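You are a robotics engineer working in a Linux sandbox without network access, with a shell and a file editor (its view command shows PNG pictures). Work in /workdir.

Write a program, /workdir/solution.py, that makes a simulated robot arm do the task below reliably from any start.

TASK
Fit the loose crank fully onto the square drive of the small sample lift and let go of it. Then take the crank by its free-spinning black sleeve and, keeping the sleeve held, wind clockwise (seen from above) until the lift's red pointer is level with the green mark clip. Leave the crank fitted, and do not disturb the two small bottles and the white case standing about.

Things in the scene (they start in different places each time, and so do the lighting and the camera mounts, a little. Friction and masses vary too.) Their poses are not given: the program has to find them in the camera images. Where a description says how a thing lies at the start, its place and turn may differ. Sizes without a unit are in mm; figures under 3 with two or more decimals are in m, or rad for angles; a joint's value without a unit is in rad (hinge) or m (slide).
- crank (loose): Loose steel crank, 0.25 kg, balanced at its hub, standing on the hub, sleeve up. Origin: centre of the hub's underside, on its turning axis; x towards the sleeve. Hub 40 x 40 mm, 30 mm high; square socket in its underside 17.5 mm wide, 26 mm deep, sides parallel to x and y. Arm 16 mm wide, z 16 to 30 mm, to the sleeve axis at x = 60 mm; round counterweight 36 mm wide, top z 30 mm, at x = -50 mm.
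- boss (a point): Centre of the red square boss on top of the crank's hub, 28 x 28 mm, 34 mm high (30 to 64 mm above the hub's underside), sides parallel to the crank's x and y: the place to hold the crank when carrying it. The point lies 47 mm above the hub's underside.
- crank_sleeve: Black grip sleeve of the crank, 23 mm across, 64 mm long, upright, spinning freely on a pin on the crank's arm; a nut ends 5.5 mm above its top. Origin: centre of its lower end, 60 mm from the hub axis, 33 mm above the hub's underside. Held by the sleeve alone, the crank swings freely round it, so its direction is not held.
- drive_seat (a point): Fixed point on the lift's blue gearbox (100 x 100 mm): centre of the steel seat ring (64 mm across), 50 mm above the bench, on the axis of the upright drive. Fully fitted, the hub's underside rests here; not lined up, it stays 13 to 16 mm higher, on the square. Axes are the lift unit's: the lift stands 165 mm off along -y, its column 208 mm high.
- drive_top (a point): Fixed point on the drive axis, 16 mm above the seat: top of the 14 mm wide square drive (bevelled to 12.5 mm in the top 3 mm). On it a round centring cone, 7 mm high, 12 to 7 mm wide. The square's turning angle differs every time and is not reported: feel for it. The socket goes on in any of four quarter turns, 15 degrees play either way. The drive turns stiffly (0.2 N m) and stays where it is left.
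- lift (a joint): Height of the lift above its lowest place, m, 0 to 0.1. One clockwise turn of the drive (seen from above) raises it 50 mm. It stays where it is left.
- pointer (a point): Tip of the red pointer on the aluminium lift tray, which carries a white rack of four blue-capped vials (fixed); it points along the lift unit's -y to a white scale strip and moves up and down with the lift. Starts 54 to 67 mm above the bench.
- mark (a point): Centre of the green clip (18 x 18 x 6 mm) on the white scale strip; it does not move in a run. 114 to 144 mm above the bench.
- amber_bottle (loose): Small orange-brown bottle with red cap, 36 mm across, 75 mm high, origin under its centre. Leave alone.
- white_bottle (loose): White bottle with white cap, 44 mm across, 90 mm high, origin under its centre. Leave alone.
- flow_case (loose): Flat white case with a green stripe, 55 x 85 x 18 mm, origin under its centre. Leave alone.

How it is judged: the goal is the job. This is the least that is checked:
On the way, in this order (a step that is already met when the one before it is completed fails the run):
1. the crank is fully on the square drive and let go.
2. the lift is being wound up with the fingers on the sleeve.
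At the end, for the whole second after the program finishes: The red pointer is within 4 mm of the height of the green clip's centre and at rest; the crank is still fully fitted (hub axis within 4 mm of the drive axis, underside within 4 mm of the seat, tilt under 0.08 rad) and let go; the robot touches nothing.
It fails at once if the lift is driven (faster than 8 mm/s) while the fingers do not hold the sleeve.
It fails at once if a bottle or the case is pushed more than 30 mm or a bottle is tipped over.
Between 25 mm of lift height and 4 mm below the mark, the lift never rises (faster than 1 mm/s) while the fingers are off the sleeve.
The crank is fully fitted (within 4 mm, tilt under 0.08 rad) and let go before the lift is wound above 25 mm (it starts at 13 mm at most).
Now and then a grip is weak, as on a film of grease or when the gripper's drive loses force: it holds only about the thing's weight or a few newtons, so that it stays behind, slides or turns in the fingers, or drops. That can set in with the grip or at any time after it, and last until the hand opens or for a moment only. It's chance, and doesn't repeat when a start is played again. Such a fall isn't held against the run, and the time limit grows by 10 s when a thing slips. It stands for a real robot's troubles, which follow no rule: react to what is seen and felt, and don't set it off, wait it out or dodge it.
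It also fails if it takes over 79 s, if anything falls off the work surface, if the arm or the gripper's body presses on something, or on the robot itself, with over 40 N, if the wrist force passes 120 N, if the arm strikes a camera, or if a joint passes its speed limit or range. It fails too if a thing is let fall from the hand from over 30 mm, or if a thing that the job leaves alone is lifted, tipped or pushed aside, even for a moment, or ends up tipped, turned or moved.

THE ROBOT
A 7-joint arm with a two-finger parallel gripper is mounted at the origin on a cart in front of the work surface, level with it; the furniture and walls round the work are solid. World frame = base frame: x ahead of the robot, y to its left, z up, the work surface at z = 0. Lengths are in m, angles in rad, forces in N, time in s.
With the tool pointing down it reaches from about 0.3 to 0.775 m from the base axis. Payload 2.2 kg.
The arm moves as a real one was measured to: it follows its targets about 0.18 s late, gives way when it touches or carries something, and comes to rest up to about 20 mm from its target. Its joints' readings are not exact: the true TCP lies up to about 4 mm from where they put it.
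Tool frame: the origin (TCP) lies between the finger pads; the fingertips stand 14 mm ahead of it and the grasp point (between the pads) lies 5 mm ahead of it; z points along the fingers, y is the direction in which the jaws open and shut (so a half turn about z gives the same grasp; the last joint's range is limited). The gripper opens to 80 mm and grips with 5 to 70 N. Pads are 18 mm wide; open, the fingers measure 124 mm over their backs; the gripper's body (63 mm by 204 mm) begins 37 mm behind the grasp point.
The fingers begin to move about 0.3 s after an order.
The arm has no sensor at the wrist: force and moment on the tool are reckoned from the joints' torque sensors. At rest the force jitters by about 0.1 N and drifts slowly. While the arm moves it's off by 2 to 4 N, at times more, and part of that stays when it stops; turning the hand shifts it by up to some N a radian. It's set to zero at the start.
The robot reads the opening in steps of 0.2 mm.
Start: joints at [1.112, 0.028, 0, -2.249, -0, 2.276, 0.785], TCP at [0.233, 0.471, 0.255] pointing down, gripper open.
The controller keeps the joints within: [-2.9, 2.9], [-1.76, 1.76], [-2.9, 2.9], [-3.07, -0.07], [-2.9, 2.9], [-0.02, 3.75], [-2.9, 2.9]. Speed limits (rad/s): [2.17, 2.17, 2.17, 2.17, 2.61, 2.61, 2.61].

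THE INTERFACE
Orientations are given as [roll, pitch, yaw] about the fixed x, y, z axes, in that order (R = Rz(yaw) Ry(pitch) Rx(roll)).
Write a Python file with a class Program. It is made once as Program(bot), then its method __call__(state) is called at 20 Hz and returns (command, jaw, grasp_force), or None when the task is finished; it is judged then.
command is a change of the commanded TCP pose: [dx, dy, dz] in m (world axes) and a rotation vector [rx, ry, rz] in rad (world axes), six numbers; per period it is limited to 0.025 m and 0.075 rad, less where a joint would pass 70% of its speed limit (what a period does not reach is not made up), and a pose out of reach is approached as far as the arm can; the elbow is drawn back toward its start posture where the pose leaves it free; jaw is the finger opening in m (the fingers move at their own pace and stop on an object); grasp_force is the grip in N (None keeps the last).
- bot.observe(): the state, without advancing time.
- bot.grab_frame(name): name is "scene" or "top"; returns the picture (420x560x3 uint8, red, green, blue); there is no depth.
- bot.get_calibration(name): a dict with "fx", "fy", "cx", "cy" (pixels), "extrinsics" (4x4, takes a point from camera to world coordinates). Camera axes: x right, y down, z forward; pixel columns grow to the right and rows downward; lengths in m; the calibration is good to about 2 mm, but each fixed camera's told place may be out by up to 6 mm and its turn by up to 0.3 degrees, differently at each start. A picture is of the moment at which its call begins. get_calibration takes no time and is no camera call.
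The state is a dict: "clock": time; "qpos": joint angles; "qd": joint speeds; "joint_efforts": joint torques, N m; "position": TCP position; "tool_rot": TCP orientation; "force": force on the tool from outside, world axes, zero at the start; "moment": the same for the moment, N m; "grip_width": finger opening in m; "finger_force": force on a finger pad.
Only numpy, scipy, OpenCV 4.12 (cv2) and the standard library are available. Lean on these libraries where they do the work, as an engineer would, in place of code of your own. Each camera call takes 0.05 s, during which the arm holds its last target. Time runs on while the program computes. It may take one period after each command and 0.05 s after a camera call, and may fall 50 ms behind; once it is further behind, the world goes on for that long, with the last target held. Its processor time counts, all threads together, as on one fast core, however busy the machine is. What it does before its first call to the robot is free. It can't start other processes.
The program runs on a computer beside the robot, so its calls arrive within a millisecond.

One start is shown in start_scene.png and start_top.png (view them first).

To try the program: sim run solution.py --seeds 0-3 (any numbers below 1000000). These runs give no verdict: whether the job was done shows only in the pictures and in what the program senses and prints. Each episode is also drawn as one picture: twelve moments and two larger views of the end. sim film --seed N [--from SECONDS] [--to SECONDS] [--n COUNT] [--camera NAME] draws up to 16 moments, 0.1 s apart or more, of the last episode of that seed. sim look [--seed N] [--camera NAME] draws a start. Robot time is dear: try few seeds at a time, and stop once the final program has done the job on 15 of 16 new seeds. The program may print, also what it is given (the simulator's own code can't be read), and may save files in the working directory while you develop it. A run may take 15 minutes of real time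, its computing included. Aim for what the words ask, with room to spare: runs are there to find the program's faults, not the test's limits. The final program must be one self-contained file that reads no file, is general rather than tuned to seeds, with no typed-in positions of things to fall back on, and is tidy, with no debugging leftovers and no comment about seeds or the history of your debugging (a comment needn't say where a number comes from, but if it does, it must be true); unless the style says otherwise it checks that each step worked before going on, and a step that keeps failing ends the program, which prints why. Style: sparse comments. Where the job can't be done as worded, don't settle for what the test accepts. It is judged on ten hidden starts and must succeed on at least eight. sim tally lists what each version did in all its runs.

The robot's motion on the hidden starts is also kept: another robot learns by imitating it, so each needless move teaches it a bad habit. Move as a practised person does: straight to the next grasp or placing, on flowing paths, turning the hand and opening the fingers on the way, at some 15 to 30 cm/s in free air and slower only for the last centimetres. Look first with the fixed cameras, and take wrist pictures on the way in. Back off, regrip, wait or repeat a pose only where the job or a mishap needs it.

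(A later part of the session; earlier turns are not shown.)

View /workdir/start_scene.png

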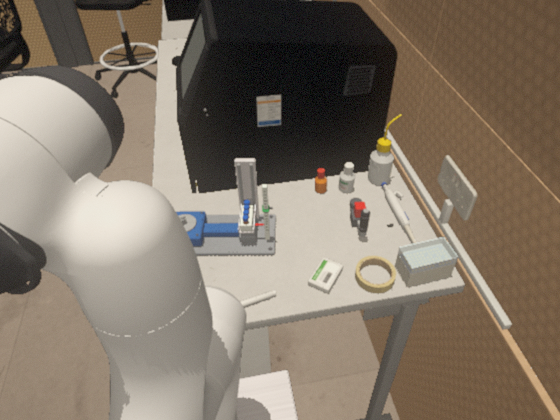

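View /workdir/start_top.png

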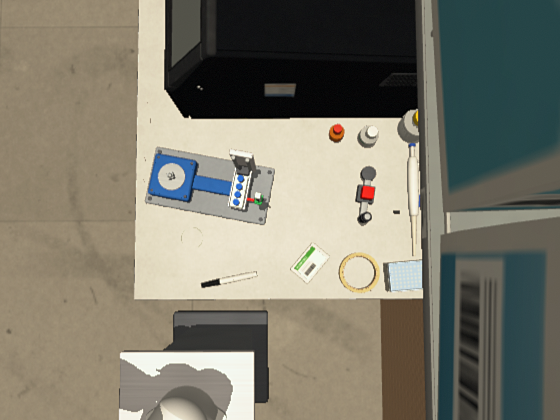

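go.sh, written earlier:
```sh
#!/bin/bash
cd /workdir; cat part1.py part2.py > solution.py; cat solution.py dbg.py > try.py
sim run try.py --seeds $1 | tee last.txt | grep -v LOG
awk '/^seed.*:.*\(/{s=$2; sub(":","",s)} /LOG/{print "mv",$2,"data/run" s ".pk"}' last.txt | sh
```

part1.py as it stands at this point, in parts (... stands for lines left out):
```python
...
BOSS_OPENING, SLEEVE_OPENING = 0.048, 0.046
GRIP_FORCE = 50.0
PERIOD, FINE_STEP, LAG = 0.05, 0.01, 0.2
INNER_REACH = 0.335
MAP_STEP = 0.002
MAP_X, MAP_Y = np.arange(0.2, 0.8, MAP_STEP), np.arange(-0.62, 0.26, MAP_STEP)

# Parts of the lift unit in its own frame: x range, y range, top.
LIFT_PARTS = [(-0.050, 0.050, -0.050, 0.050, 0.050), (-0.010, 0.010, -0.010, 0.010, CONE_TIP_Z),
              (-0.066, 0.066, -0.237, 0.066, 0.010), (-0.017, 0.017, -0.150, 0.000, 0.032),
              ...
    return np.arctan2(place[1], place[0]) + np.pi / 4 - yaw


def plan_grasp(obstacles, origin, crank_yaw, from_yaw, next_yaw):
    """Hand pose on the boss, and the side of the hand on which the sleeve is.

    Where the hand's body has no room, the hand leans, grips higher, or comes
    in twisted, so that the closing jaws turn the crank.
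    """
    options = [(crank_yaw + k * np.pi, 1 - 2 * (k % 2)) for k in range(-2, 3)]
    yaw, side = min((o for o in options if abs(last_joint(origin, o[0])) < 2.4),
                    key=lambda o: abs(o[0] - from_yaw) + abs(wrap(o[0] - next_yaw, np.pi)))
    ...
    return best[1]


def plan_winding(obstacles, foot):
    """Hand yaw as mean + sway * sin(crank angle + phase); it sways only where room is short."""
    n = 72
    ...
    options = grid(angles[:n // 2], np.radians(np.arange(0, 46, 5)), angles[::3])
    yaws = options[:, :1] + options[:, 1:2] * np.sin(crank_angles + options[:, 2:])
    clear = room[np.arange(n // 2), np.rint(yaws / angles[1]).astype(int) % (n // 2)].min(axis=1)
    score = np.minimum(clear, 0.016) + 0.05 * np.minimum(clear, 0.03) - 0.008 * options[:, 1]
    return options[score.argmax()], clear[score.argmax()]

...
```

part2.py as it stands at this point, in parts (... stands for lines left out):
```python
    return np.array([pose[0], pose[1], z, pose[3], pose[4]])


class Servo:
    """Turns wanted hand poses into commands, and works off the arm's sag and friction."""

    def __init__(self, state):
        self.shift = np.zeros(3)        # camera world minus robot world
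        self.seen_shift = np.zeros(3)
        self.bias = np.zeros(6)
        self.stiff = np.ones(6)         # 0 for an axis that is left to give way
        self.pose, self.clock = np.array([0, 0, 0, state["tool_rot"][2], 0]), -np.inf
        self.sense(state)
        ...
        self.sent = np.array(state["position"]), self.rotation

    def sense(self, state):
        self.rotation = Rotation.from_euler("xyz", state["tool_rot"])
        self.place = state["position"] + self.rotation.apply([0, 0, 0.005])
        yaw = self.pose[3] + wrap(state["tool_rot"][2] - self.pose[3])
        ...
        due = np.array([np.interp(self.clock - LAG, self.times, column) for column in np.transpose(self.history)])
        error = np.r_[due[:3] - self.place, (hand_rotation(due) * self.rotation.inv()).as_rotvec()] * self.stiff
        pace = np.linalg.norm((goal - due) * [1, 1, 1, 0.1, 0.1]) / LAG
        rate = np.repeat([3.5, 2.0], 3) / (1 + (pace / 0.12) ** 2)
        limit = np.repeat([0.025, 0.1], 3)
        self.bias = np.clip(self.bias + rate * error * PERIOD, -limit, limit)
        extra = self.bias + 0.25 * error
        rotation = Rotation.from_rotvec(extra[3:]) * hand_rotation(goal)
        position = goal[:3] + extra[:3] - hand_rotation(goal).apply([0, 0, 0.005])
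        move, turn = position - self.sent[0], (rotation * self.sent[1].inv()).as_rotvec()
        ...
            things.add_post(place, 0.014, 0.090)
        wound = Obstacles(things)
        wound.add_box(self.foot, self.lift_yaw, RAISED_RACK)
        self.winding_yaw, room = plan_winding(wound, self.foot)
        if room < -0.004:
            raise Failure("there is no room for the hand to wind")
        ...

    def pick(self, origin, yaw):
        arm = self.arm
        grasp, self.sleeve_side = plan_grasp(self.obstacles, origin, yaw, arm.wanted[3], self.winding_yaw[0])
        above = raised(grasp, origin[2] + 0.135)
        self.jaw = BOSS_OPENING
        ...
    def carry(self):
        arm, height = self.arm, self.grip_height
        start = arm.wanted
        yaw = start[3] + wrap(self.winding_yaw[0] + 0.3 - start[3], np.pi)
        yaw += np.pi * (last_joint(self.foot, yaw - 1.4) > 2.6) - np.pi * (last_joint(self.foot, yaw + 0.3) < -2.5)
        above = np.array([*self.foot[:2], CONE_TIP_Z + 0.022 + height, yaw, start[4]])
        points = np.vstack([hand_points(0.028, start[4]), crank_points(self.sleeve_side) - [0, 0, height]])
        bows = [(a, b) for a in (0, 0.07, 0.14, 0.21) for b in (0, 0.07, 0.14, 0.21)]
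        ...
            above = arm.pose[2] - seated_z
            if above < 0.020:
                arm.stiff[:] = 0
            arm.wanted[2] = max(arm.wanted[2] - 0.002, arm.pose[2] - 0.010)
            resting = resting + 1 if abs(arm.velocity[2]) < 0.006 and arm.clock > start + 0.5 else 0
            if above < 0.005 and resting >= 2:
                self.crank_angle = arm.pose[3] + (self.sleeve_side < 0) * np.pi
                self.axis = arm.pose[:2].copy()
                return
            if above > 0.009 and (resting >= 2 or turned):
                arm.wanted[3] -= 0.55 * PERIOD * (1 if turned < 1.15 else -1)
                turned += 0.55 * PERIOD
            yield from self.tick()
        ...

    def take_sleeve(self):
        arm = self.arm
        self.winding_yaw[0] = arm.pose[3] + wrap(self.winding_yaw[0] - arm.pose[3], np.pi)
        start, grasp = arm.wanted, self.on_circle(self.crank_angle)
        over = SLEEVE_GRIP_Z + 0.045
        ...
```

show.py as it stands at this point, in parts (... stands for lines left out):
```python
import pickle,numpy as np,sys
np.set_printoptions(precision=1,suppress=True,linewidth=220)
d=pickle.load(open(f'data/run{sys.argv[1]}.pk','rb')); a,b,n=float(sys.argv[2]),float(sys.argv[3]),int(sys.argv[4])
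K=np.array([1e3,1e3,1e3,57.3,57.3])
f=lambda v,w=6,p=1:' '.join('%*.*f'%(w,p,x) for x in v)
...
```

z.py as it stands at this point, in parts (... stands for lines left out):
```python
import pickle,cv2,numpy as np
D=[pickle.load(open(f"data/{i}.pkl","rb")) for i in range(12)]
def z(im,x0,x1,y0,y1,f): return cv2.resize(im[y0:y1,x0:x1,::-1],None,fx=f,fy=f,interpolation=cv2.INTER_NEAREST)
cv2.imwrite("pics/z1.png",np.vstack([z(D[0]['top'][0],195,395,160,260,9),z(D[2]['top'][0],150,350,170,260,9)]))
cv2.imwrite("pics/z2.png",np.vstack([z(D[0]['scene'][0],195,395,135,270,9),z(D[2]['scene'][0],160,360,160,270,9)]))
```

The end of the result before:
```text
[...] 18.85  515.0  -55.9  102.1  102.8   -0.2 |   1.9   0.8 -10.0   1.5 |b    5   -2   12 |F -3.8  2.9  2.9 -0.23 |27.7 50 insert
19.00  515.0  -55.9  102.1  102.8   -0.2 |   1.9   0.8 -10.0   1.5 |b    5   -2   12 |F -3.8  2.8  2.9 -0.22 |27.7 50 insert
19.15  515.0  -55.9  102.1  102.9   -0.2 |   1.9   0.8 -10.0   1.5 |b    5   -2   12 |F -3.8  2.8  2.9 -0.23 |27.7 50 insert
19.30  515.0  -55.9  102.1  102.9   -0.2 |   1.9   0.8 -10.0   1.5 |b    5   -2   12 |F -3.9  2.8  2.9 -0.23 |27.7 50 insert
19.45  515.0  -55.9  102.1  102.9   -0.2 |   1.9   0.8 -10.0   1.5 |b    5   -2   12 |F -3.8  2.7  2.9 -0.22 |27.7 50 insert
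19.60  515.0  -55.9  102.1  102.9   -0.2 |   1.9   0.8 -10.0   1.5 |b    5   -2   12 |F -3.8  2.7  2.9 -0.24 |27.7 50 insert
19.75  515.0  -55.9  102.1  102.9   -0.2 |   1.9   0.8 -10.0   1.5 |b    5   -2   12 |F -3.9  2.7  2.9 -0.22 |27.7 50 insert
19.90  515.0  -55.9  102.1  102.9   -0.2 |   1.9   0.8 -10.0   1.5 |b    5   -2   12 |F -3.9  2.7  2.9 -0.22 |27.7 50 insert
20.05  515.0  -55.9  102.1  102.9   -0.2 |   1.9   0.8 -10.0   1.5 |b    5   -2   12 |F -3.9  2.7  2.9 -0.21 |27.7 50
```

```bash
cd /workdir; cat > ident.py <<'E'
import pickle,numpy as np,sys
from scipy.spatial.transform import Rotation as Rot, Slerp
np.set_printoptions(precision=4,suppress=True,linewidth=200)
DH=[(0,.333,0),(0,0,-1),(0,.316,1),(.0825,0,1),(-.0825,.384,-1),(0,0,1),(.088,0,1)]
def jac(q):
    R=np.eye(3);p=np.zeros(3);Z=[];P=[]
    for (a,d,al),t in zip(DH,q):
        p=p+R[:,0]*a; R=R@Rot.from_euler('XZ',[al*np.pi/2,t]).as_matrix(); p=p+R[:,2]*d; Z.append(R[:,2]);P.append(p)
    e=p+R[:,2]*(0.107+0.1034); Z=np.array(Z)
    return np.vstack([np.cross(Z,e-np.array(P)).T,Z.T]),e
log=pickle.load(open('data/exp1.pk','rb'))[0]
print(jac(log[50][0]['qpos'])[1],log[50][0]['position'])
t=np.array([l[0]['clock'] for l in log]); q=np.array([l[0]['qpos'] for l in log]); qd=np.array([l[0]['qd'] for l in log]); qdd=np.gradient(qd,t,axis=0)
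u=np.array([l[1] for l in log]); ur=Slerp(t,Rot.from_rotvec([l[2] for l in log]))
J=[jac(x)[0] for x in q]
W=np.diag([1,1,1,.3,.3,.3])
for d in (0.04,0.06,0.08,0.1,0.12):
    A=[];b=[]
    for i in range(len(t)):
        if t[i]<.3 or 4.2<t[i]<5.5: continue
        st=log[i][0]
        e=np.r_[[np.interp(t[i]-d,t,u[:,k]) for k in range(3)]-st['position'],(ur(t[i]-d)*Rot.from_euler('xyz',st['tool_rot']).inv()).as_rotvec()]
        mv=abs(qd[i])>0.015
        if mv.sum()<2: continue
        Js=W@J[i][:,~mv]; P=np.eye(6)-Js@np.linalg.pinv(Js,1e-2) if (~mv).any() else np.eye(6)
        late=t[i]>5
        X=np.hstack([J[i]*np.sign(qd[i])*mv,J[i]*qd[i],J[i]*qdd[i],np.eye(6)*late,np.eye(6)[:,2:3]])
        A.append(P@W@X); b.append(P@W@e)
    A=np.vstack(A);b=np.concatenate(b); x=np.linalg.lstsq(A,b,rcond=None)[0]
    print(d,np.std(A@x-b)*1e3,'\n fric',x[:7],'\n lag ',x[7:14],'\n acc ',x[14:21],'\n off',x[21:])
E
python3 ident.py
```

```text
[0.475  0.0013 0.2887] [0.4749 0.0013 0.2935]
0.04 2.49649928541678 
 fric [0.0013 0.0089 0.0007 0.0085 0.0128 0.0117 0.0205] 
 lag  [0.1692 0.1946 0.1689 0.2192 0.1269 0.2355 0.1838] 
 acc  [0.0168 0.023  0.0134 0.0178 0.0076 0.0184 0.0143] 
 off [ 0.0032 -0.0154  0.0033 -0.0033 -0.0095  0.0303  0.0047]
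0.06 2.359874357581671 
 fric [0.0012 0.0085 0.0006 0.0082 0.0127 0.0114 0.0202] 
 lag  [0.1514 0.1795 0.1508 0.2023 0.1121 0.2187 0.1651] 
 acc  [0.0142 0.0203 0.011  0.0154 0.0062 0.0159 0.011 ] 
 off [ 0.0033 -0.0154  0.0031 -0.0032 -0.0094  0.0304  0.0048]
0.08 2.2446798011274325 
 fric [0.0011 0.0081 0.0005 0.0079 0.0125 0.0111 0.02  ] 
 lag  [0.1332 0.1638 0.1323 0.1849 0.0968 0.2013 0.146 ] 
 acc  [0.0119 0.0178 0.0089 0.0131 0.0051 0.0136 0.0082] 
 off [ 0.0034 -0.0154  0.003  -0.0032 -0.0094  0.0305  0.0049]
0.1 2.139354552408777 
 fric [0.001  0.0078 0.0005 0.0076 0.0124 0.0108 0.0198] 
 lag  [0.115  0.148  0.1138 0.1675 0.0814 0.1839 0.127 ] 
 acc  [0.0097 0.0152 0.0068 0.0108 0.004  0.0114 0.0054] 
 off [ 0.0035 -0.0154  0.0028 -0.0031 -0.0093  0.0306  0.005 ]
0.12 2.063102546934503 
 fric [0.0009 0.0075 0.0004 0.0073 0.0122 0.0105 0.0197] 
 lag  [0.0964 0.1313 0.0949 0.1494 0.065  0.1655 0.1074] 
 acc  [0.0082 0.0132 0.0055 0.0089 0.0034 0.0094 0.0035] 
 off [ 0.0035 -0.0155  0.0027 -0.0031 -0.0093  0.0307  0.005 ]
```

```bash
cd /workdir; python3 - <<'E'
s=open('part1.py').read()
s=s.replace("INNER_REACH = 0.335\n","""INNER_REACH = 0.335
LINKS = [(0, 0.333, 0), (0, 0, -1), (0, 0.316, 1), (0.0825, 0, 1), (-0.0825, 0.384, -1), (0, 0, 1), (0.088, 0, 1)]
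STICTION = np.array([0.003, 0.007, 0.003, 0.007, 0.010, 0.010, 0.018])   # rad a joint trails its target by
CRANK_SAG = 0.004
""")
s=s.replace("def plan_winding(obstacles, foot):","def plan_winding(obstacles, foot, handy_yaw):")
s=s.replace("score = np.minimum(clear, 0.016) + 0.05 * np.minimum(clear, 0.03) - 0.008 * options[:, 1]",
"score = np.minimum(clear, 0.016) + 0.3 * np.minimum(clear, 0.025) - 0.012 * options[:, 1]\n    score -= 0.002 * abs(wrap(options[:, 0] - handy_yaw, np.pi))")
s=s.replace("def plan_grasp(",'''def handiest_yaw(yaw, place, near, spare):
    """The half turn of `yaw` closest to `near` that leaves the last joint `spare` of its range."""
    return min((y for y in yaw + np.pi * np.arange(-3, 4) if abs(last_joint(place, y)) < 2.8 - spare),
               key=lambda y: abs(y - near))


def plan_grasp(''')
a=s.index("    options = [(crank_yaw + k"); b=s.index("    twists =")
s=s[:a]+"""    yaw = handiest_yaw(crank_yaw, origin, from_yaw, 0.55)
    side = np.sign(np.cos(yaw - crank_yaw))
"""+s[b:]
s=s.replace("crank_yaw, from_yaw, next_yaw)","crank_yaw, from_yaw)")
open('part1.py','w').write(s)

s=open('part2.py').read()
s=s.replace("class Servo:",'''def jacobian(joints):
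    frame, origin, axes, origins = np.eye(3), np.zeros(3), [], []
    for (length, offset, twist), angle in zip(LINKS, joints):
        origin = origin + length * frame[:, 0]
        frame = frame @ Rotation.from_euler("XZ", [twist * np.pi / 2, angle]).as_matrix()
        origin = origin + offset * frame[:, 2]
        axes.append(frame[:, 2])
        origins.append(origin)
    return np.vstack([np.cross(axes, origin + 0.21 * frame[:, 2] - np.array(origins)).T, np.transpose(axes)])


class Servo:''')
s=s.replace("        self.bias = np.zeros(6)\n","        self.bias, self.slip = np.array([0, 0, 0.003, 0, 0, 0]), np.zeros(7)\n")
s=s.replace("        self.rotation = Rot","        self.joints = state[\"qpos\"]\n        self.rotation = Rot",1)
s=s.replace("""        extra = self.bias + 0.25 * error
""","""        last = self.history[-2]
        motion = np.r_[goal[:3] - last[:3], (hand_rotation(goal) * hand_rotation(last).inv()).as_rotvec()] / self.step
        jac = jacobian(self.joints)
        self.slip += 0.5 * (np.tanh(np.linalg.pinv(jac) @ (motion + 3 * error) / 0.02) - self.slip)
        extra = self.bias + 0.2 * error + jac @ (STICTION * self.slip)
""")
s=s.replace("rate = np.repeat([3.5, 2.0], 3) / (1 + (pace / 0.12) ** 2)","rate = np.repeat([2.5, 1.5], 3) / (1 + (pace / 0.07) ** 2)")
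s=s.replace("plan_winding(wound, self.foot)","plan_winding(wound, self.foot, crank[1])").replace("yaw, arm.wanted[3], self.winding_yaw[0])","yaw, arm.wanted[3])")
a=s.index("        yaw = start[3] + wrap(self.winding_yaw[0] + 0.3"); b=s.index("        above = np.array([*self.foot")
s=s[:a]+"""        arm.bias[2] += CRANK_SAG
        yaw = handiest_yaw(self.winding_yaw[0], self.foot, start[3], 0.8)
        yaw = np.clip(start[3], yaw - 0.3, yaw + 0.8)
        yaw += max(0, last_joint(self.foot, yaw - SEARCH_TURN) - 2.65)
"""+s[b:]
s=s.replace("self.winding_yaw[0] = arm.pose[3] + wrap(self.winding_yaw[0] - arm.pose[3], np.pi)","self.winding_yaw[0] = handiest_yaw(self.winding_yaw[0], self.foot, arm.pose[3], 0.25 + self.winding_yaw[1])")
s=s.replace("arm.pose[2] - 0.010)","arm.pose[2] - 0.013, seated_z - 0.010)").replace("turned < 1.15","turned < SEARCH_TURN")
s=s.replace("                self.axis = arm.pose[:2].copy()\n","                self.axis = arm.pose[:2].copy()\n                arm.bias[2] -= CRANK_SAG\n")
s=s.replace("if above > 0.009 and (resting >= 2 or turned):","if (above > 0.0115 and turned) or (above > 0.005 and resting >= 2):")
open('part2.py','w').write(s)
E
sed -i 's/^CRANK_SAG = 0.004/CRANK_SAG = 0.004\nSEARCH_TURN = 1.15/' part1.py
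./go.sh 1; python3 show.py 1 3.5 99 3
```

```text
seed 1: ran (23.2 s)
  peaks (forces smoothed over 0.04 s; joint_speed as a share of its limit): {'wrist_N': 14.96, 'joint_speed': 0.47}
  printed:
    gap -0.0011251650083017595 [-5.84 -5.93 -5.9  -6.02 -5.91 -5.97 -6.06] -5.860703389504774
seed 1 drawn, picture: /workdir/pics/film_39_1.png
1 run
 3.50  489.0 -303.4  238.3   -3.1   -0.8 |  29.9 -57.0 -19.8  -0.2 |b    1   -3    2 |F -4.7  2.8 -1.2  0.11 |47.9  0 pick/follow
 3.65  502.7 -341.7  232.6   -3.7   -0.8 |  27.2 -50.7 -39.1   0.4 |b    1   -4    2 |F -5.9  1.8  0.3  0.04 |47.9  0 pick/follow
 3.85  519.1 -381.5  206.8   -3.7   -0.7 |  20.3 -38.3 -51.6   0.3 |b    1   -4    2 |F -6.0  2.4 -0.5  0.10 |47.9  0 pick/follow
 4.00  526.8 -401.4  179.0   -3.5   -0.2 |  14.4 -23.5 -49.1   0.2 |b    2   -4    1 |F -6.4  2.0  1.0  0.00 |47.9  0 pick/follow
 4.15  533.3 -420.4  144.6   -3.5    0.3 |   8.0  -4.6 -35.7   0.2 |b    2   -5    1 |F -5.4  1.2  0.2  0.02 |47.9  0 pick/follow
 4.35  537.7 -425.7  106.1   -3.4    0.4 |   3.6   0.6 -21.8   0.1 |b    3   -5    1 |F -7.6  1.8 -1.0 -0.05 |47.9  0 pick/follow
 4.50  540.3 -423.4   91.3   -3.2    0.3 |   0.9  -1.7 -21.2  -0.1 |b    3   -5    1 |F -6.3 -0.4  0.2 -0.21 |47.9  0 pick/follow
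 4.65  541.3 -422.7   77.6   -3.3   -0.1 |  -0.1  -2.4 -18.3  -0.1 |b    3   -5    0 |F -6.7  0.0  0.9 -0.17 |47.9  0 pick/follow
 4.80  540.8 -423.4   63.5   -3.4   -0.3 |   0.4  -1.7 -12.6   0.1 |b    3   -5    0 |F -5.6  1.6  1.2 -0.01 |47.9  0 pick/follow
 4.95  540.2 -424.5   52.5   -3.3   -0.2 |   1.0  -0.5  -5.1  -0.0 |b    3   -6    0 |F -5.4  0.1  1.4 -0.12 |47.9  0 pick/follow
 5.10  539.7 -425.3   46.2   -2.9    0.0 |   1.6   0.2   0.8  -0.4 |b    4   -6    1 |F -5.2  0.5  2.0 -0.07 |47.9  0 pick/follow
 5.25  540.4 -424.8   45.0   -3.2    0.2 |   0.9  -0.3   2.0  -0.1 |b    4   -6    1 |F -5.6  1.2  2.4 -0.04 |47.9  0 pick/close_on/pa
 5.40  541.9 -424.9   45.6   -3.3    0.0 |  -0.6  -0.2   1.4  -0.1 |b    4   -6    1 |F -5.8  1.2  2.4 -0.07 |47.9  0 pick/close_on/pa
 5.55  541.4 -425.4   44.9   -3.0    0.1 |  -0.1   0.3   2.1  -0.3 |b    4   -6    1 |F -5.5  1.3  2.2 -0.03 |45.9  0 pick/close_on
 5.70  540.9 -426.2   44.4   -3.3    0.1 |   0.3   1.1   2.6  -0.1 |b    4   -6    1 |F -5.8  0.7  1.9 -0.05 |32.2  0 pick/close_on
 5.85  541.0 -426.6   44.3   -3.3    0.1 |   0.2   1.6   2.8   0.0 |b    4   -5    6 |F -6.9  1.5  3.8 -0.08 |27.7 50 carry/follow
 6.00  541.2 -426.5   44.4   -3.1    0.1 |   0.1   1.5   6.9  -0.3 |b    4   -5    7 |F -6.8  0.9  0.3 -0.07 |27.7 50 carry/follow
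 6.15  542.0 -425.7   44.8   -3.3    0.1 |  -0.7   0.6  21.6  -0.1 |b    4   -4    7 |F -6.9  1.1 -1.5 -0.10 |27.7 50 carry/follow
 6.30  543.5 -426.3   50.6   -3.3    0.1 |  -2.2   1.2  37.7  -0.1 |b    4   -4    8 |F -7.9  1.9 -4.3 -0.06 |27.7 50 carry/follow
 6.45  544.8 -427.5   68.4   -3.0    0.1 |  -3.6   2.5  42.3  -0.3 |b    3   -4    9 |F -6.8  1.9 -4.4 -0.03 |27.7 50 carry/follow
 6.60  546.1 -429.0   95.3   -3.0    0.0 |  -5.1   4.1  38.0  -0.3 |b    3   -4    9 |F -4.0  1.3 -4.6 -0.01 |27.7 50 carry/follow
 6.75  546.5 -429.7  122.3   -3.3   -0.1 | -10.7   7.6  33.8  -0.1 |b    3   -4   10 |F -5.2  0.7 -3.9 -0.07 |27.7 50 carry/follow
 6.90  545.0 -428.9  145.1   -3.1   -0.1 | -26.7  16.7  31.8  -0.3 |b    3   -3   10 |F -3.8  1.4 -4.8  0.02 |27.7 50 carry/follow
 7.05  538.1 -426.0  165.7   -2.8   -0.4 | -45.6  30.8  20.3  -0.6 |b    2   -3   10 |F -1.3 -0.4 -4.5 -0.04 |27.7 50 carry/follow
 7.20  518.9 -415.6  183.0   -2.9   -0.1 | -51.2  40.6  -5.0  -0.5 |b    2   -3   10 |F -4.0 -1.5 -2.9 -0.19 |27.7 50 carry/follow
 7.35  492.3 -397.9  188.6   -3.2   -0.0 | -45.4  46.8 -22.5  -0.1 |b    1   -2   10 |F -5.0 -1.5 -0.9 -0.19 |27.7 50 carry/follow
 7.50  466.1 -374.1  176.9   -3.7    0.0 | -35.4  53.2 -14.5   0.2 |b    1   -2   10 |F -6.5  0.1 -1.8 -0.11 |27.7 50 carry/follow
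 7.65  445.4 -344.1  161.4   -3.7    0.3 | -22.2  57.6   0.9   0.1 |b    0   -1   10 |F -4.5 -1.8 -3.7 -0.21 |27.7 50 carry/follow
 7.80  433.7 -308.7  156.8   -3.7    0.5 |  -8.6  57.6   5.5  -0.0 |b   -0   -1   10 |F -4.7 -1.0 -2.6 -0.17 |27.7 50 carry/follow
 7.95  431.0 -270.0  161.0   -3.7    0.4 |   3.3  53.4   1.3  -0.2 |b   -0   -1   10 |F -4.5 -2.4 -2.3 -0.31 |27.7 50 carry/follow
 8.10  434.8 -231.5  164.9   -3.8    0.3 |  13.2  48.0  -2.8  -0.2 |b   -1   -0   10 |F -5.7 -0.6 -1.5 -0.22 |27.7 50 carry/follow
 8.25  443.8 -195.9  165.2   -3.9    0.2 |  19.6  42.9  -8.4  -0.2 |b   -1   -0   10 |F -6.9  1.2 -2.4 -0.09 |27.7 50 carry/follow
 8.40  454.9 -162.7  162.7   -4.0    0.4 |  23.8  37.3 -18.7  -0.2 |b   -1   -0   10 |F -6.7  0.0 -2.6 -0.20 |27.7 50 carry/follow
 8.55  467.2 -133.4  157.2   -4.0   -0.1 |  27.6  36.9 -21.1  -0.1 |b   -0   -0    9 |F -6.7 -0.2 -1.3 -0.22 |27.7 50 carry/follow
 8.75  485.3  -97.9  143.5   -4.1   -0.1 |  27.3  34.6  -7.8  -0.1 |b   -0   -0    9 |F -6.1  1.0 -3.0 -0.15 |27.7 50 carry/follow
 8.90  499.1  -76.5  137.4   -4.1    0.1 |  17.5  21.0  -5.0  -0.1 |b    1   -0    9 |F -7.2 -0.9 -2.0 -0.26 |27.7 50 carry/follow
 9.05  510.6  -54.1  135.9   -4.1   -0.2 |   6.2  -1.0  -9.4  -0.1 |b    3    0    9 |F -5.0  1.2 -3.4 -0.17 |27.7 50 carry/follow
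 9.20  514.8  -46.9  133.7   -4.1   -0.1 |   2.0  -8.2 -10.1  -0.1 |b    4   -2    7 |F -5.3 -0.3 -1.6 -0.25 |27.7 50 carry/follow
 9.35  514.8  -52.1  128.7   -4.4    0.0 |   2.0  -3.1  -5.4   0.3 |b    4   -4    5 |F -5.7  2.0 -1.6 -0.00 |27.7 50 carry/follow
 9.55  515.0  -57.4  122.6   -4.7    0.2 |   1.8   2.2   0.7   0.6 |b    5   -4    5 |F -5.2  1.1 -1.8 -0.04 |27.7 50 carry/arrive/unt
 9.70  515.0  -57.1  121.2   -4.7    0.3 |   1.9   1.9   2.1   0.6 |b    6   -3    5 |F -5.3  1.1 -1.1 -0.05 |27.7 50 carry/arrive/unt
 9.85  516.3  -55.6  122.1   -4.5    0.2 |   0.5   0.5  -2.8   0.4 |b    6   -3    6 |F -6.5  0.2 -1.8 -0.17 |27.7 50 insert
10.00  516.9  -54.2  122.1   -4.4    0.1 |  -0.1  -1.0  -8.8   0.2 |b    6   -3    6 |F -6.8 -0.0 -2.4 -0.20 |27.7 50 insert
10.15  516.5  -54.6  117.7   -4.4    0.2 |   0.3  -0.6 -10.4   0.3 |b    6   -3    6 |F -5.5  0.3 -0.7 -0.13 |27.7 50 insert
10.30  517.2  -55.9  114.6   -4.5   -0.0 |  -0.4   0.8 -13.0   0.4 |b    6   -3    6 |F -5.0 -0.3 -0.7 -0.10 |27.7 50 insert
10.45  518.5  -57.6  109.5   -4.7   -0.4 |  -1.6   2.5 -13.0   0.5 |b    6   -3    6 |F -5.7 -0.2  6.7 -0.05 |27.7 50 insert
10.60  519.1  -57.6  109.4   -4.7   -0.6 |  -2.2   2.5 -13.0  -2.7 |b    6   -3    6 |F -6.3  0.6  7.0 -0.06 |27.7 50 insert
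10.75  519.1  -57.7  109.3   -5.6   -0.6 |  -2.2   2.5 -13.0  -6.5 |b    6   -3    6 |F -5.1  1.2  6.7 -0.07 |27.7 50 insert
10.90  519.4  -57.7  109.4   -9.5   -0.7 |  -2.5   2.6 -13.0  -7.3 |b    6   -3    6 |F -3.3  1.4  4.6 -0.03 |27.7 50 insert
11.05  519.4  -58.0  109.3  -14.1   -0.7 |  -2.6   2.9 -13.0  -7.4 |b    6   -3    6 |F -3.7  2.3  3.7 -0.02 |27.7 50 insert
11.20  519.2  -58.5  108.8  -18.8   -0.7 |  -2.3   3.3 -13.0  -7.4 |b    6   -3    6 |F -4.5  0.5 -0.1 -0.12 |27.7 50 insert
11.35  519.6  -60.1  104.9  -23.5   -0.8 |  -2.7   5.0 -13.0  -5.9 |b    6   -3    6 |F -2.8  0.3 -1.6 -0.16 |27.7 50 insert
11.50  519.9  -60.9   98.8  -27.4   -0.9 |  -3.1   5.7 -12.8  -2.0 |b    6   -3    6 |F -2.8 -0.4 -0.6 -0.23 |27.7 50 insert
11.65  520.5  -61.3   94.0  -28.0   -1.0 |  -3.6   6.1  -9.7  -1.3 |b    6   -3    6 |F -5.5  0.7  2.1 -0.29 |27.7 50 insert
11.80  520.5  -61.3   94.0  -28.1   -1.0 |   0.0   0.0   0.0   0.0 |b    6   -3    2 |F -6.2  0.3  3.9 -0.23 |27.7 50 let_go/until
11.95  520.7  -61.3   94.1  -28.1   -1.0 |  -0.3   0.1  -0.2   0.0 |b    6   -3    2 |F -6.5  1.2 -0.8 -0.24 |27.7 50 let_go/until
12.10  520.8  -61.4   94.1  -28.1   -1.0 |  -0.3   0.1  -0.2   0.0 |b    6   -3    2 |F -6.0  1.3  0.3 -0.26 |30.0  0 let_go/until
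12.25  521.4  -61.4   94.6  -28.1   -1.1 |  -1.0   0.2  -0.6   0.0 |b    6   -3    2 |F -6.2  1.6  0.1 -0.26 |43.4  0 take_sleeve/foll
12.40  521.6  -61.5   94.7  -28.1   -1.1 |  -1.1   0.2   4.0   0.0 |b    6   -3    1 |F -6.4  1.4  0.1 -0.27 |47.9  0 take_sleeve/foll
12.55  522.5  -61.6   95.9  -28.1   -0.9 |  -2.1   0.3  22.1  -0.0 |b    6   -3    1 |F -6.7  1.6  0.2 -0.28 |47.9  0 take_sleeve/foll
12.70  523.5  -61.7  101.2  -28.1   -0.4 |  -5.9   2.0  39.8  -1.2 |b    5   -3    2 |F -7.0  2.6 -0.9 -0.24 |46.1  0 take_sleeve/foll
12.85  523.0  -61.5  118.5  -28.5    0.1 | -15.6   7.2  42.6  -5.0 |b    5   -3    2 |F -6.5  2.8 -1.8 -0.19 |46.1  0 take_sleeve/foll
13.00  521.7  -61.1  145.3  -31.3    0.1 | -29.8  15.0  28.2  -8.5 |b    5   -3    3 |F -5.6  0.3 -0.5 -0.32 |46.1  0 take_sleeve/foll
13.15  512.8  -56.3  167.7  -36.7   -0.2 | -38.9  19.9   5.6 -10.6 |b    4   -2    3 |F -6.5  1.1  0.6 -0.36 |46.1  0 take_sleeve/foll
13.30  495.3  -45.2  176.3  -43.6   -0.2 | -27.6  12.1 -13.6  -6.3 |b    2   -2    3 |F -6.2  3.9  1.3 -0.29 |46.1  0 take_sleeve/foll
13.45  476.9  -35.1  171.7  -48.3    0.1 |  -9.4   2.1 -23.9  -1.7 |b    1   -1    3 |F -6.5  4.7  3.4 -0.29 |46.1  0 take_sleeve/foll
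13.60  465.7  -32.4  156.9  -49.9    0.2 |   1.8  -0.6 -22.3  -0.1 |b    1   -1    2 |F -6.8  4.0  1.5 -0.33 |46.1  0 take_sleeve/foll
13.75  462.5  -32.2  141.6  -50.0    0.2 |   5.1  -0.8 -11.5   0.0 |b    2   -2    1 |F -7.6  5.5  0.4 -0.35 |46.1  0 take_sleeve/foll
13.90  463.9  -32.4  130.9  -50.0   -0.0 |   3.6  -0.6  -0.9   0.0 |b    3   -2    1 |F -7.9  5.9 -1.0 -0.40 |46.1  0 take_sleeve/arri
14.05  465.4  -32.5  128.3  -50.0   -0.1 |   2.2  -0.5   1.7   0.0 |b    4   -2    2 |F -8.1  5.6 -0.6 -0.42 |46.1  0 take_sleeve/arri
14.20  467.3  -32.7  129.6  -50.0   -0.3 |   0.3  -0.4   0.4   0.0 |b    4   -2    2 |F -7.9  5.8 -1.0 -0.41 |46.1  0 take_sleeve/clos
14.35  467.5  -32.7  129.8  -50.0   -0.3 |  -0.0  -0.4   0.2   0.0 |b    4   -2    2 |F -8.3  5.7 -1.2 -0.42 |46.1  0 take_sleeve/clos
14.50  467.5  -32.7  129.8  -50.0   -0.3 |  -0.0  -0.4   0.2   0.0 |b    4   -2    2 |F -8.4  5.7 -1.4 -0.43 |39.7  0 take_sleeve/clos
14.65  467.5  -32.7  129.8  -50.0   -0.3 |  -0.0  -0.3   0.2   0.0 |b    4   -2    2 |F -8.5  5.6 -1.2 -0.43 |25.4  0 take_sleeve/clos
14.80  467.5  -32.7  129.8  -50.0   -0.3 |   0.6   0.8  -1.8   0.0 |b    4   -2    2 |F -8.3  5.8 -1.4 -0.42 |22.0 50 wind
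14.95  467.5  -32.7  129.7  -50.0   -0.3 |   3.5   5.4  -1.7   0.0 |b    4   -2    2 |F -8.4  6.1 -0.6 -0.42 |22.0 50 wind
15.10  467.9  -31.9  129.7  -50.0   -0.3 |   9.0  12.0  -1.7  -0.0 |b    4   -2    2 |F -8.7  4.2 -0.0 -0.47 |22.0 50 wind
15.25  470.7  -27.3  129.7  -50.0   -0.3 |  16.5  16.1  -1.7  -0.0 |b    4   -2    2 |F -8.6  2.6 -1.5 -0.46 |22.0 50 wind
15.40  475.2  -22.3  129.8  -50.1   -0.1 |  27.6  18.4  -1.8   0.1 |b    4   -2    2 |F -12.5  0.9  0.6 -0.49 |22.0 50 wind
15.55  483.2  -15.4  130.0  -50.1    0.2 |  37.4  14.1  -2.0   0.1 |b    4   -2    2 |F -14.0  1.2  0.3 -0.51 |22.0 50 wind
15.70  497.0   -7.8  130.0  -49.9    0.3 |  41.2   3.8  -2.0  -0.1 |b    4   -2    2 |F -15.8  2.8  1.2 -0.64 |22.0 50 wind
15.85  513.6   -4.2  130.2  -49.5    0.4 |  40.8  -7.6  -2.2  -0.5 |b    4   -2    2 |F -16.8  7.0  1.2 -0.63 |22.0 50 wind
16.05  535.1   -5.8  130.1  -49.7    0.4 |  35.9 -23.1  -2.1  -0.3 |b    4   -2    2 |F -16.8  6.4  3.3 -0.70 |22.0 50 wind
16.20  550.9  -13.1  130.2  -50.2    0.3 |  27.4 -32.2  -2.2   0.2 |b    4   -2    2 |F -14.5  8.6  3.1 -0.66 |22.0 50 wind
16.35  565.4  -25.9  130.1  -50.2    0.1 |  15.1 -37.2  -2.1   0.2 |b    4   -2    2 |F -11.4  9.9  2.2 -0.57 |22.0 50 wind
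16.50  575.1  -42.9  130.1  -50.2   -0.2 |   2.1 -37.8  -2.1   0.2 |b    4   -2    2 |F -9.5 10.6  1.8 -0.50 |22.0 50 wind
16.70  578.5  -65.9  130.4  -50.3   -0.5 | -13.4 -35.4  -2.4   0.3 |b    4   -2    2 |F -6.8 10.7  1.4 -0.53 |22.0 50 wind
16.85  576.0  -83.1  130.1  -50.2   -0.4 | -24.6 -29.7  -2.1   0.2 |b    4   -2    2 |F -7.9 11.5  1.7 -0.41 |22.0 50 wind
17.00  569.3  -98.8  129.3  -50.2   -0.2 | -34.6 -20.8  -1.3   0.2 |b    4   -2    2 |F -7.9 10.9  3.6 -0.48 |22.0 50 wind
17.15  558.9 -109.8  129.4  -50.1   -0.2 | -42.0 -11.3  -1.4   0.1 |b    4   -2    2 |F -5.1 10.3  3.3 -0.39 |22.0 50 wind
17.35  542.4 -119.0  129.9  -50.1   -0.6 | -48.6   3.9  -1.9   0.1 |b    4   -2    2 |F -1.8  6.0  1.3 -0.31 |22.0 50 wind
17.50  528.4 -121.6  130.8  -50.6   -1.1 | -49.3  16.8  -2.8   0.5 |b    4   -2    2 |F  0.3 -0.0  1.0 -0.36 |22.0 50 wind
17.65  513.1 -121.2  131.5  -50.9   -1.3 | -45.0  30.6  -3.5   0.9 |b    4   -2    2 |F -1.3 -5.0  0.9 -0.44 |22.0 50 wind
17.80  496.1 -117.2  131.2  -50.8   -0.9 | -34.3  43.4  -3.2   0.8 |b    4   -2    2 |F -5.0 -4.3  4.5 -0.38 |22.0 50 wind
18.00  475.1 -102.5  130.9  -50.3    0.1 | -13.6  52.5  -2.9   0.3 |b    4   -2    2 |F -11.6 -6.7  5.9 -0.43 |22.0 50 wind
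18.15  464.4  -84.0  131.2  -50.3    0.4 |   3.1  51.0  -3.2   0.3 |b    4   -2    2 |F -15.8 -7.0  8.4 -0.37 |22.0 50 wind
18.30  461.0  -59.4  131.3  -50.2    0.7 |  17.2  40.7  -3.3   0.2 |b    4   -2    2 |F -17.6 -2.8  8.7 -0.39 |22.0 50 wind
18.45  466.8  -34.8  130.9  -50.1    0.5 |  25.8  26.8  -2.9   0.0 |b    4   -2    2 |F -11.0 -1.6 -0.1 -0.66 |22.0 50 wind
18.65  480.9  -16.9  130.3  -49.8    0.2 |  34.7  15.4  -2.3  -0.2 |b    4   -2    2 |F -12.0  0.0  2.4 -0.52 |22.0 50 wind
18.80  494.0   -9.4  130.7  -49.8    0.4 |  39.4   6.7  -2.7  -0.2 |b    4   -2    2 |F -11.9  1.3  0.9 -0.45 |22.0 50 wind
18.95  510.7   -5.0  131.0  -49.7    0.6 |  39.0  -3.8  -3.0  -0.3 |b    4   -2    2 |F -13.0  2.7  2.7 -0.56 |22.0 50 wind
19.10  527.8   -4.8  130.8  -49.6    0.6 |  33.9 -12.9  -2.8  -0.4 |b    4   -2    2 |F -12.8  3.1  2.0 -0.53 |22.0 50 wind
19.30  547.0  -10.8  130.4  -50.0    0.4 |  24.7 -19.3  -2.4   0.0 |b    4   -2    2 |F -11.7  5.4  2.8 -0.45 |22.0 50 wind
19.45  558.1  -18.4  130.5  -50.0    0.3 |  17.4 -19.1  -2.5   0.0 |b    4   -2    2 |F -10.6  6.2  2.3 -0.46 |22.0 50 wind
19.60  566.6  -27.1  130.3  -50.0    0.2 |  10.9 -15.5  -2.3   0.0 |b    4   -2    2 |F -10.5  6.6  2.7 -0.47 |22.0 50 wind
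19.75  571.4  -34.1  130.2  -50.1    0.0 |   7.0 -11.7  -2.2   0.0 |b    4   -2    2 |F -11.6  6.5  2.1 -0.58 |22.0 50 wind
19.95  573.5  -37.9  130.1  -50.1    0.0 |   5.2  -9.3  -2.1   0.1 |b    4   -2    2 |F -11.5  6.5  1.8 -0.55 |22.0 50 wind/pause
20.10  573.9  -38.6  130.1  -50.1    0.0 |   4.9  -8.6  -2.1   0.1 |b    4   -2    2 |F -11.7  6.3  1.2 -0.58 |22.0 50 wind/pause
20.30  573.9  -38.6  130.1  -50.1    0.0 |  -0.0  -0.0  -0.0   0.0 |b    4   -2    2 |F -11.7  6.4  1.2 -0.57 |22.0 50 let_go/until
20.45  573.7  -37.7  130.1  -50.0    0.0 |   0.1  -0.9   0.1  -0.1 |b    4   -2    2 |F -11.6  3.4  0.1 -0.54 |22.0 50 let_go/until
20.60  573.7  -37.7  130.0  -50.0    0.1 |   0.2  -0.9   0.1  -0.1 |b    4   -2    2 |F -8.3  2.4 -0.6 -0.58 |24.1  0 let_go/until
20.75  573.6  -38.1  130.0  -50.0    0.0 |   0.2  -0.5   0.1  -0.0 |b    4   -2    2 |F -8.7  2.0 -0.3 -0.59 |37.7  0 let_go/until
20.90  573.6  -38.4  130.0  -50.1    0.0 |   0.2  -0.2   2.1  -0.0 |b    4   -2    2 |F -8.7  1.9 -0.5 -0.58 |45.6  0 follow
21.05  573.8  -38.4  130.1  -50.1    0.0 |   0.1  -0.2  18.4  -0.0 |b    4   -2    2 |F -8.9  1.9 -0.7 -0.59 |46.1  0 follow
21.20  576.5  -38.6  134.7  -50.1   -0.2 |  -2.7   0.0  40.4  -0.0 |b    4   -2    2 |F -7.3  1.6 -3.5 -0.50 |46.1  0 follow
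21.35  578.9  -38.9  153.3  -50.1   -0.2 |  -5.0   0.3  42.3  -0.0 |b    4   -2    3 |F -8.1  3.0 -2.4 -0.51 |46.1  0 follow
21.50  578.5  -39.1  181.9  -50.1   -0.2 |  -4.7   0.5  18.1  -0.0 |b    3   -2    4 |F -8.2  4.7  0.2 -0.48 |46.1  0 follow
21.65  576.2  -39.1  201.8  -50.1   -0.2 |  -2.3   0.5  -1.8  -0.0 |b    2   -2    5 |F -7.6  4.0  0.5 -0.42 |46.1  0 pause
21.80  575.6  -39.1  205.3  -50.1   -0.3 |  -1.7   0.5  -5.3  -0.0 |b    1   -2    4 |F -7.5  4.1 -0.3 -0.41 |46.1  0
```

View /workdir/pics/film_39_1.png

```bash
cd /workdir; cat > pic.py <<'E'
import pickle,numpy as np,sys,cv2
from part1 import *
d=pickle.load(open(f'data/run{sys.argv[1]}.pk','rb')); ct,cs=Camera(d['top']),Camera(d['scene']); f=d['info']['foot']
T=[]
for st,n,im in d['pics'][3:]:
    c=ct if n=='top' else cs
    u=c.project(f+[0,-.08,.1]).astype(int); u=np.maximum(u,[80,60])
    o=cv2.resize(im[u[1]-60:u[1]+60,u[0]-80:u[0]+80,::-1],None,fx=3,fy=3,interpolation=cv2.INTER_CUBIC)
    cv2.putText(o,'%.1f'%st['clock'],(5,20),0,.7,(0,0,255),2); T.append(o)
T+=[0*T[0]]*(-len(T)%4)
cv2.imwrite('pics/z1.png',np.vstack([np.hstack(T[i:i+4]) for i in range(0,len(T),4)]))
last=None
for l in d['log']:
    if last is None or (l['shift']!=last).any(): print(l['st']['clock'],l['shift']*1e3); last=l['shift']
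E
python3 pic.py 1
```

View /workdir/pics/z1.png

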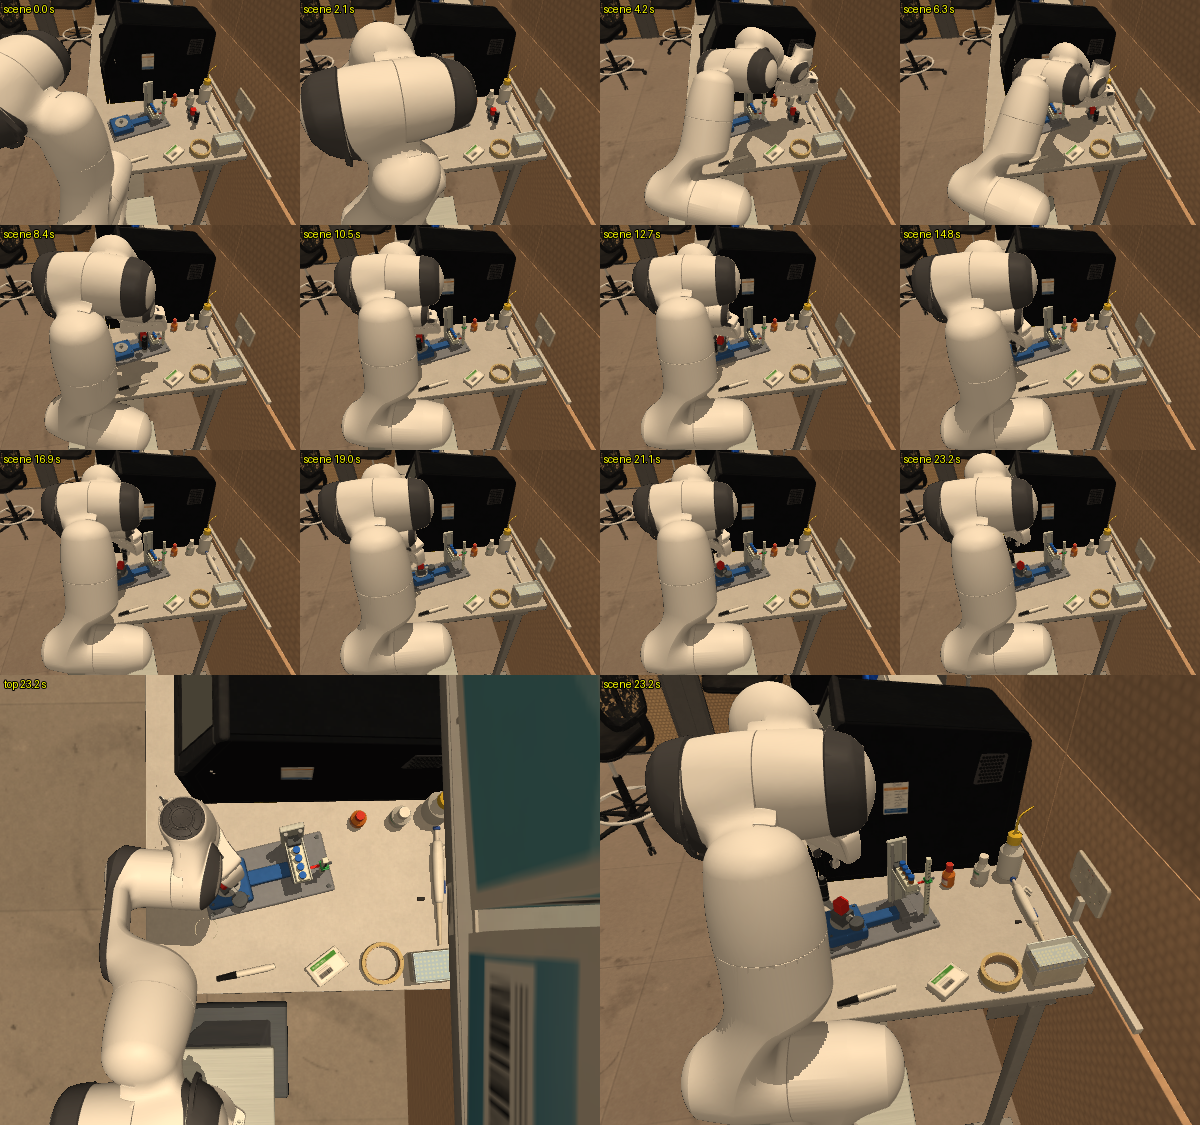

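```text
0.0 [0. 0. 0.]
3.7 [-6.4  4.8  0. ]
4.25 [-7.2  6.4  0. ]
8.65 [-5.2  3.   0. ]
9.45 [-4.8  2.6  0. ]
```

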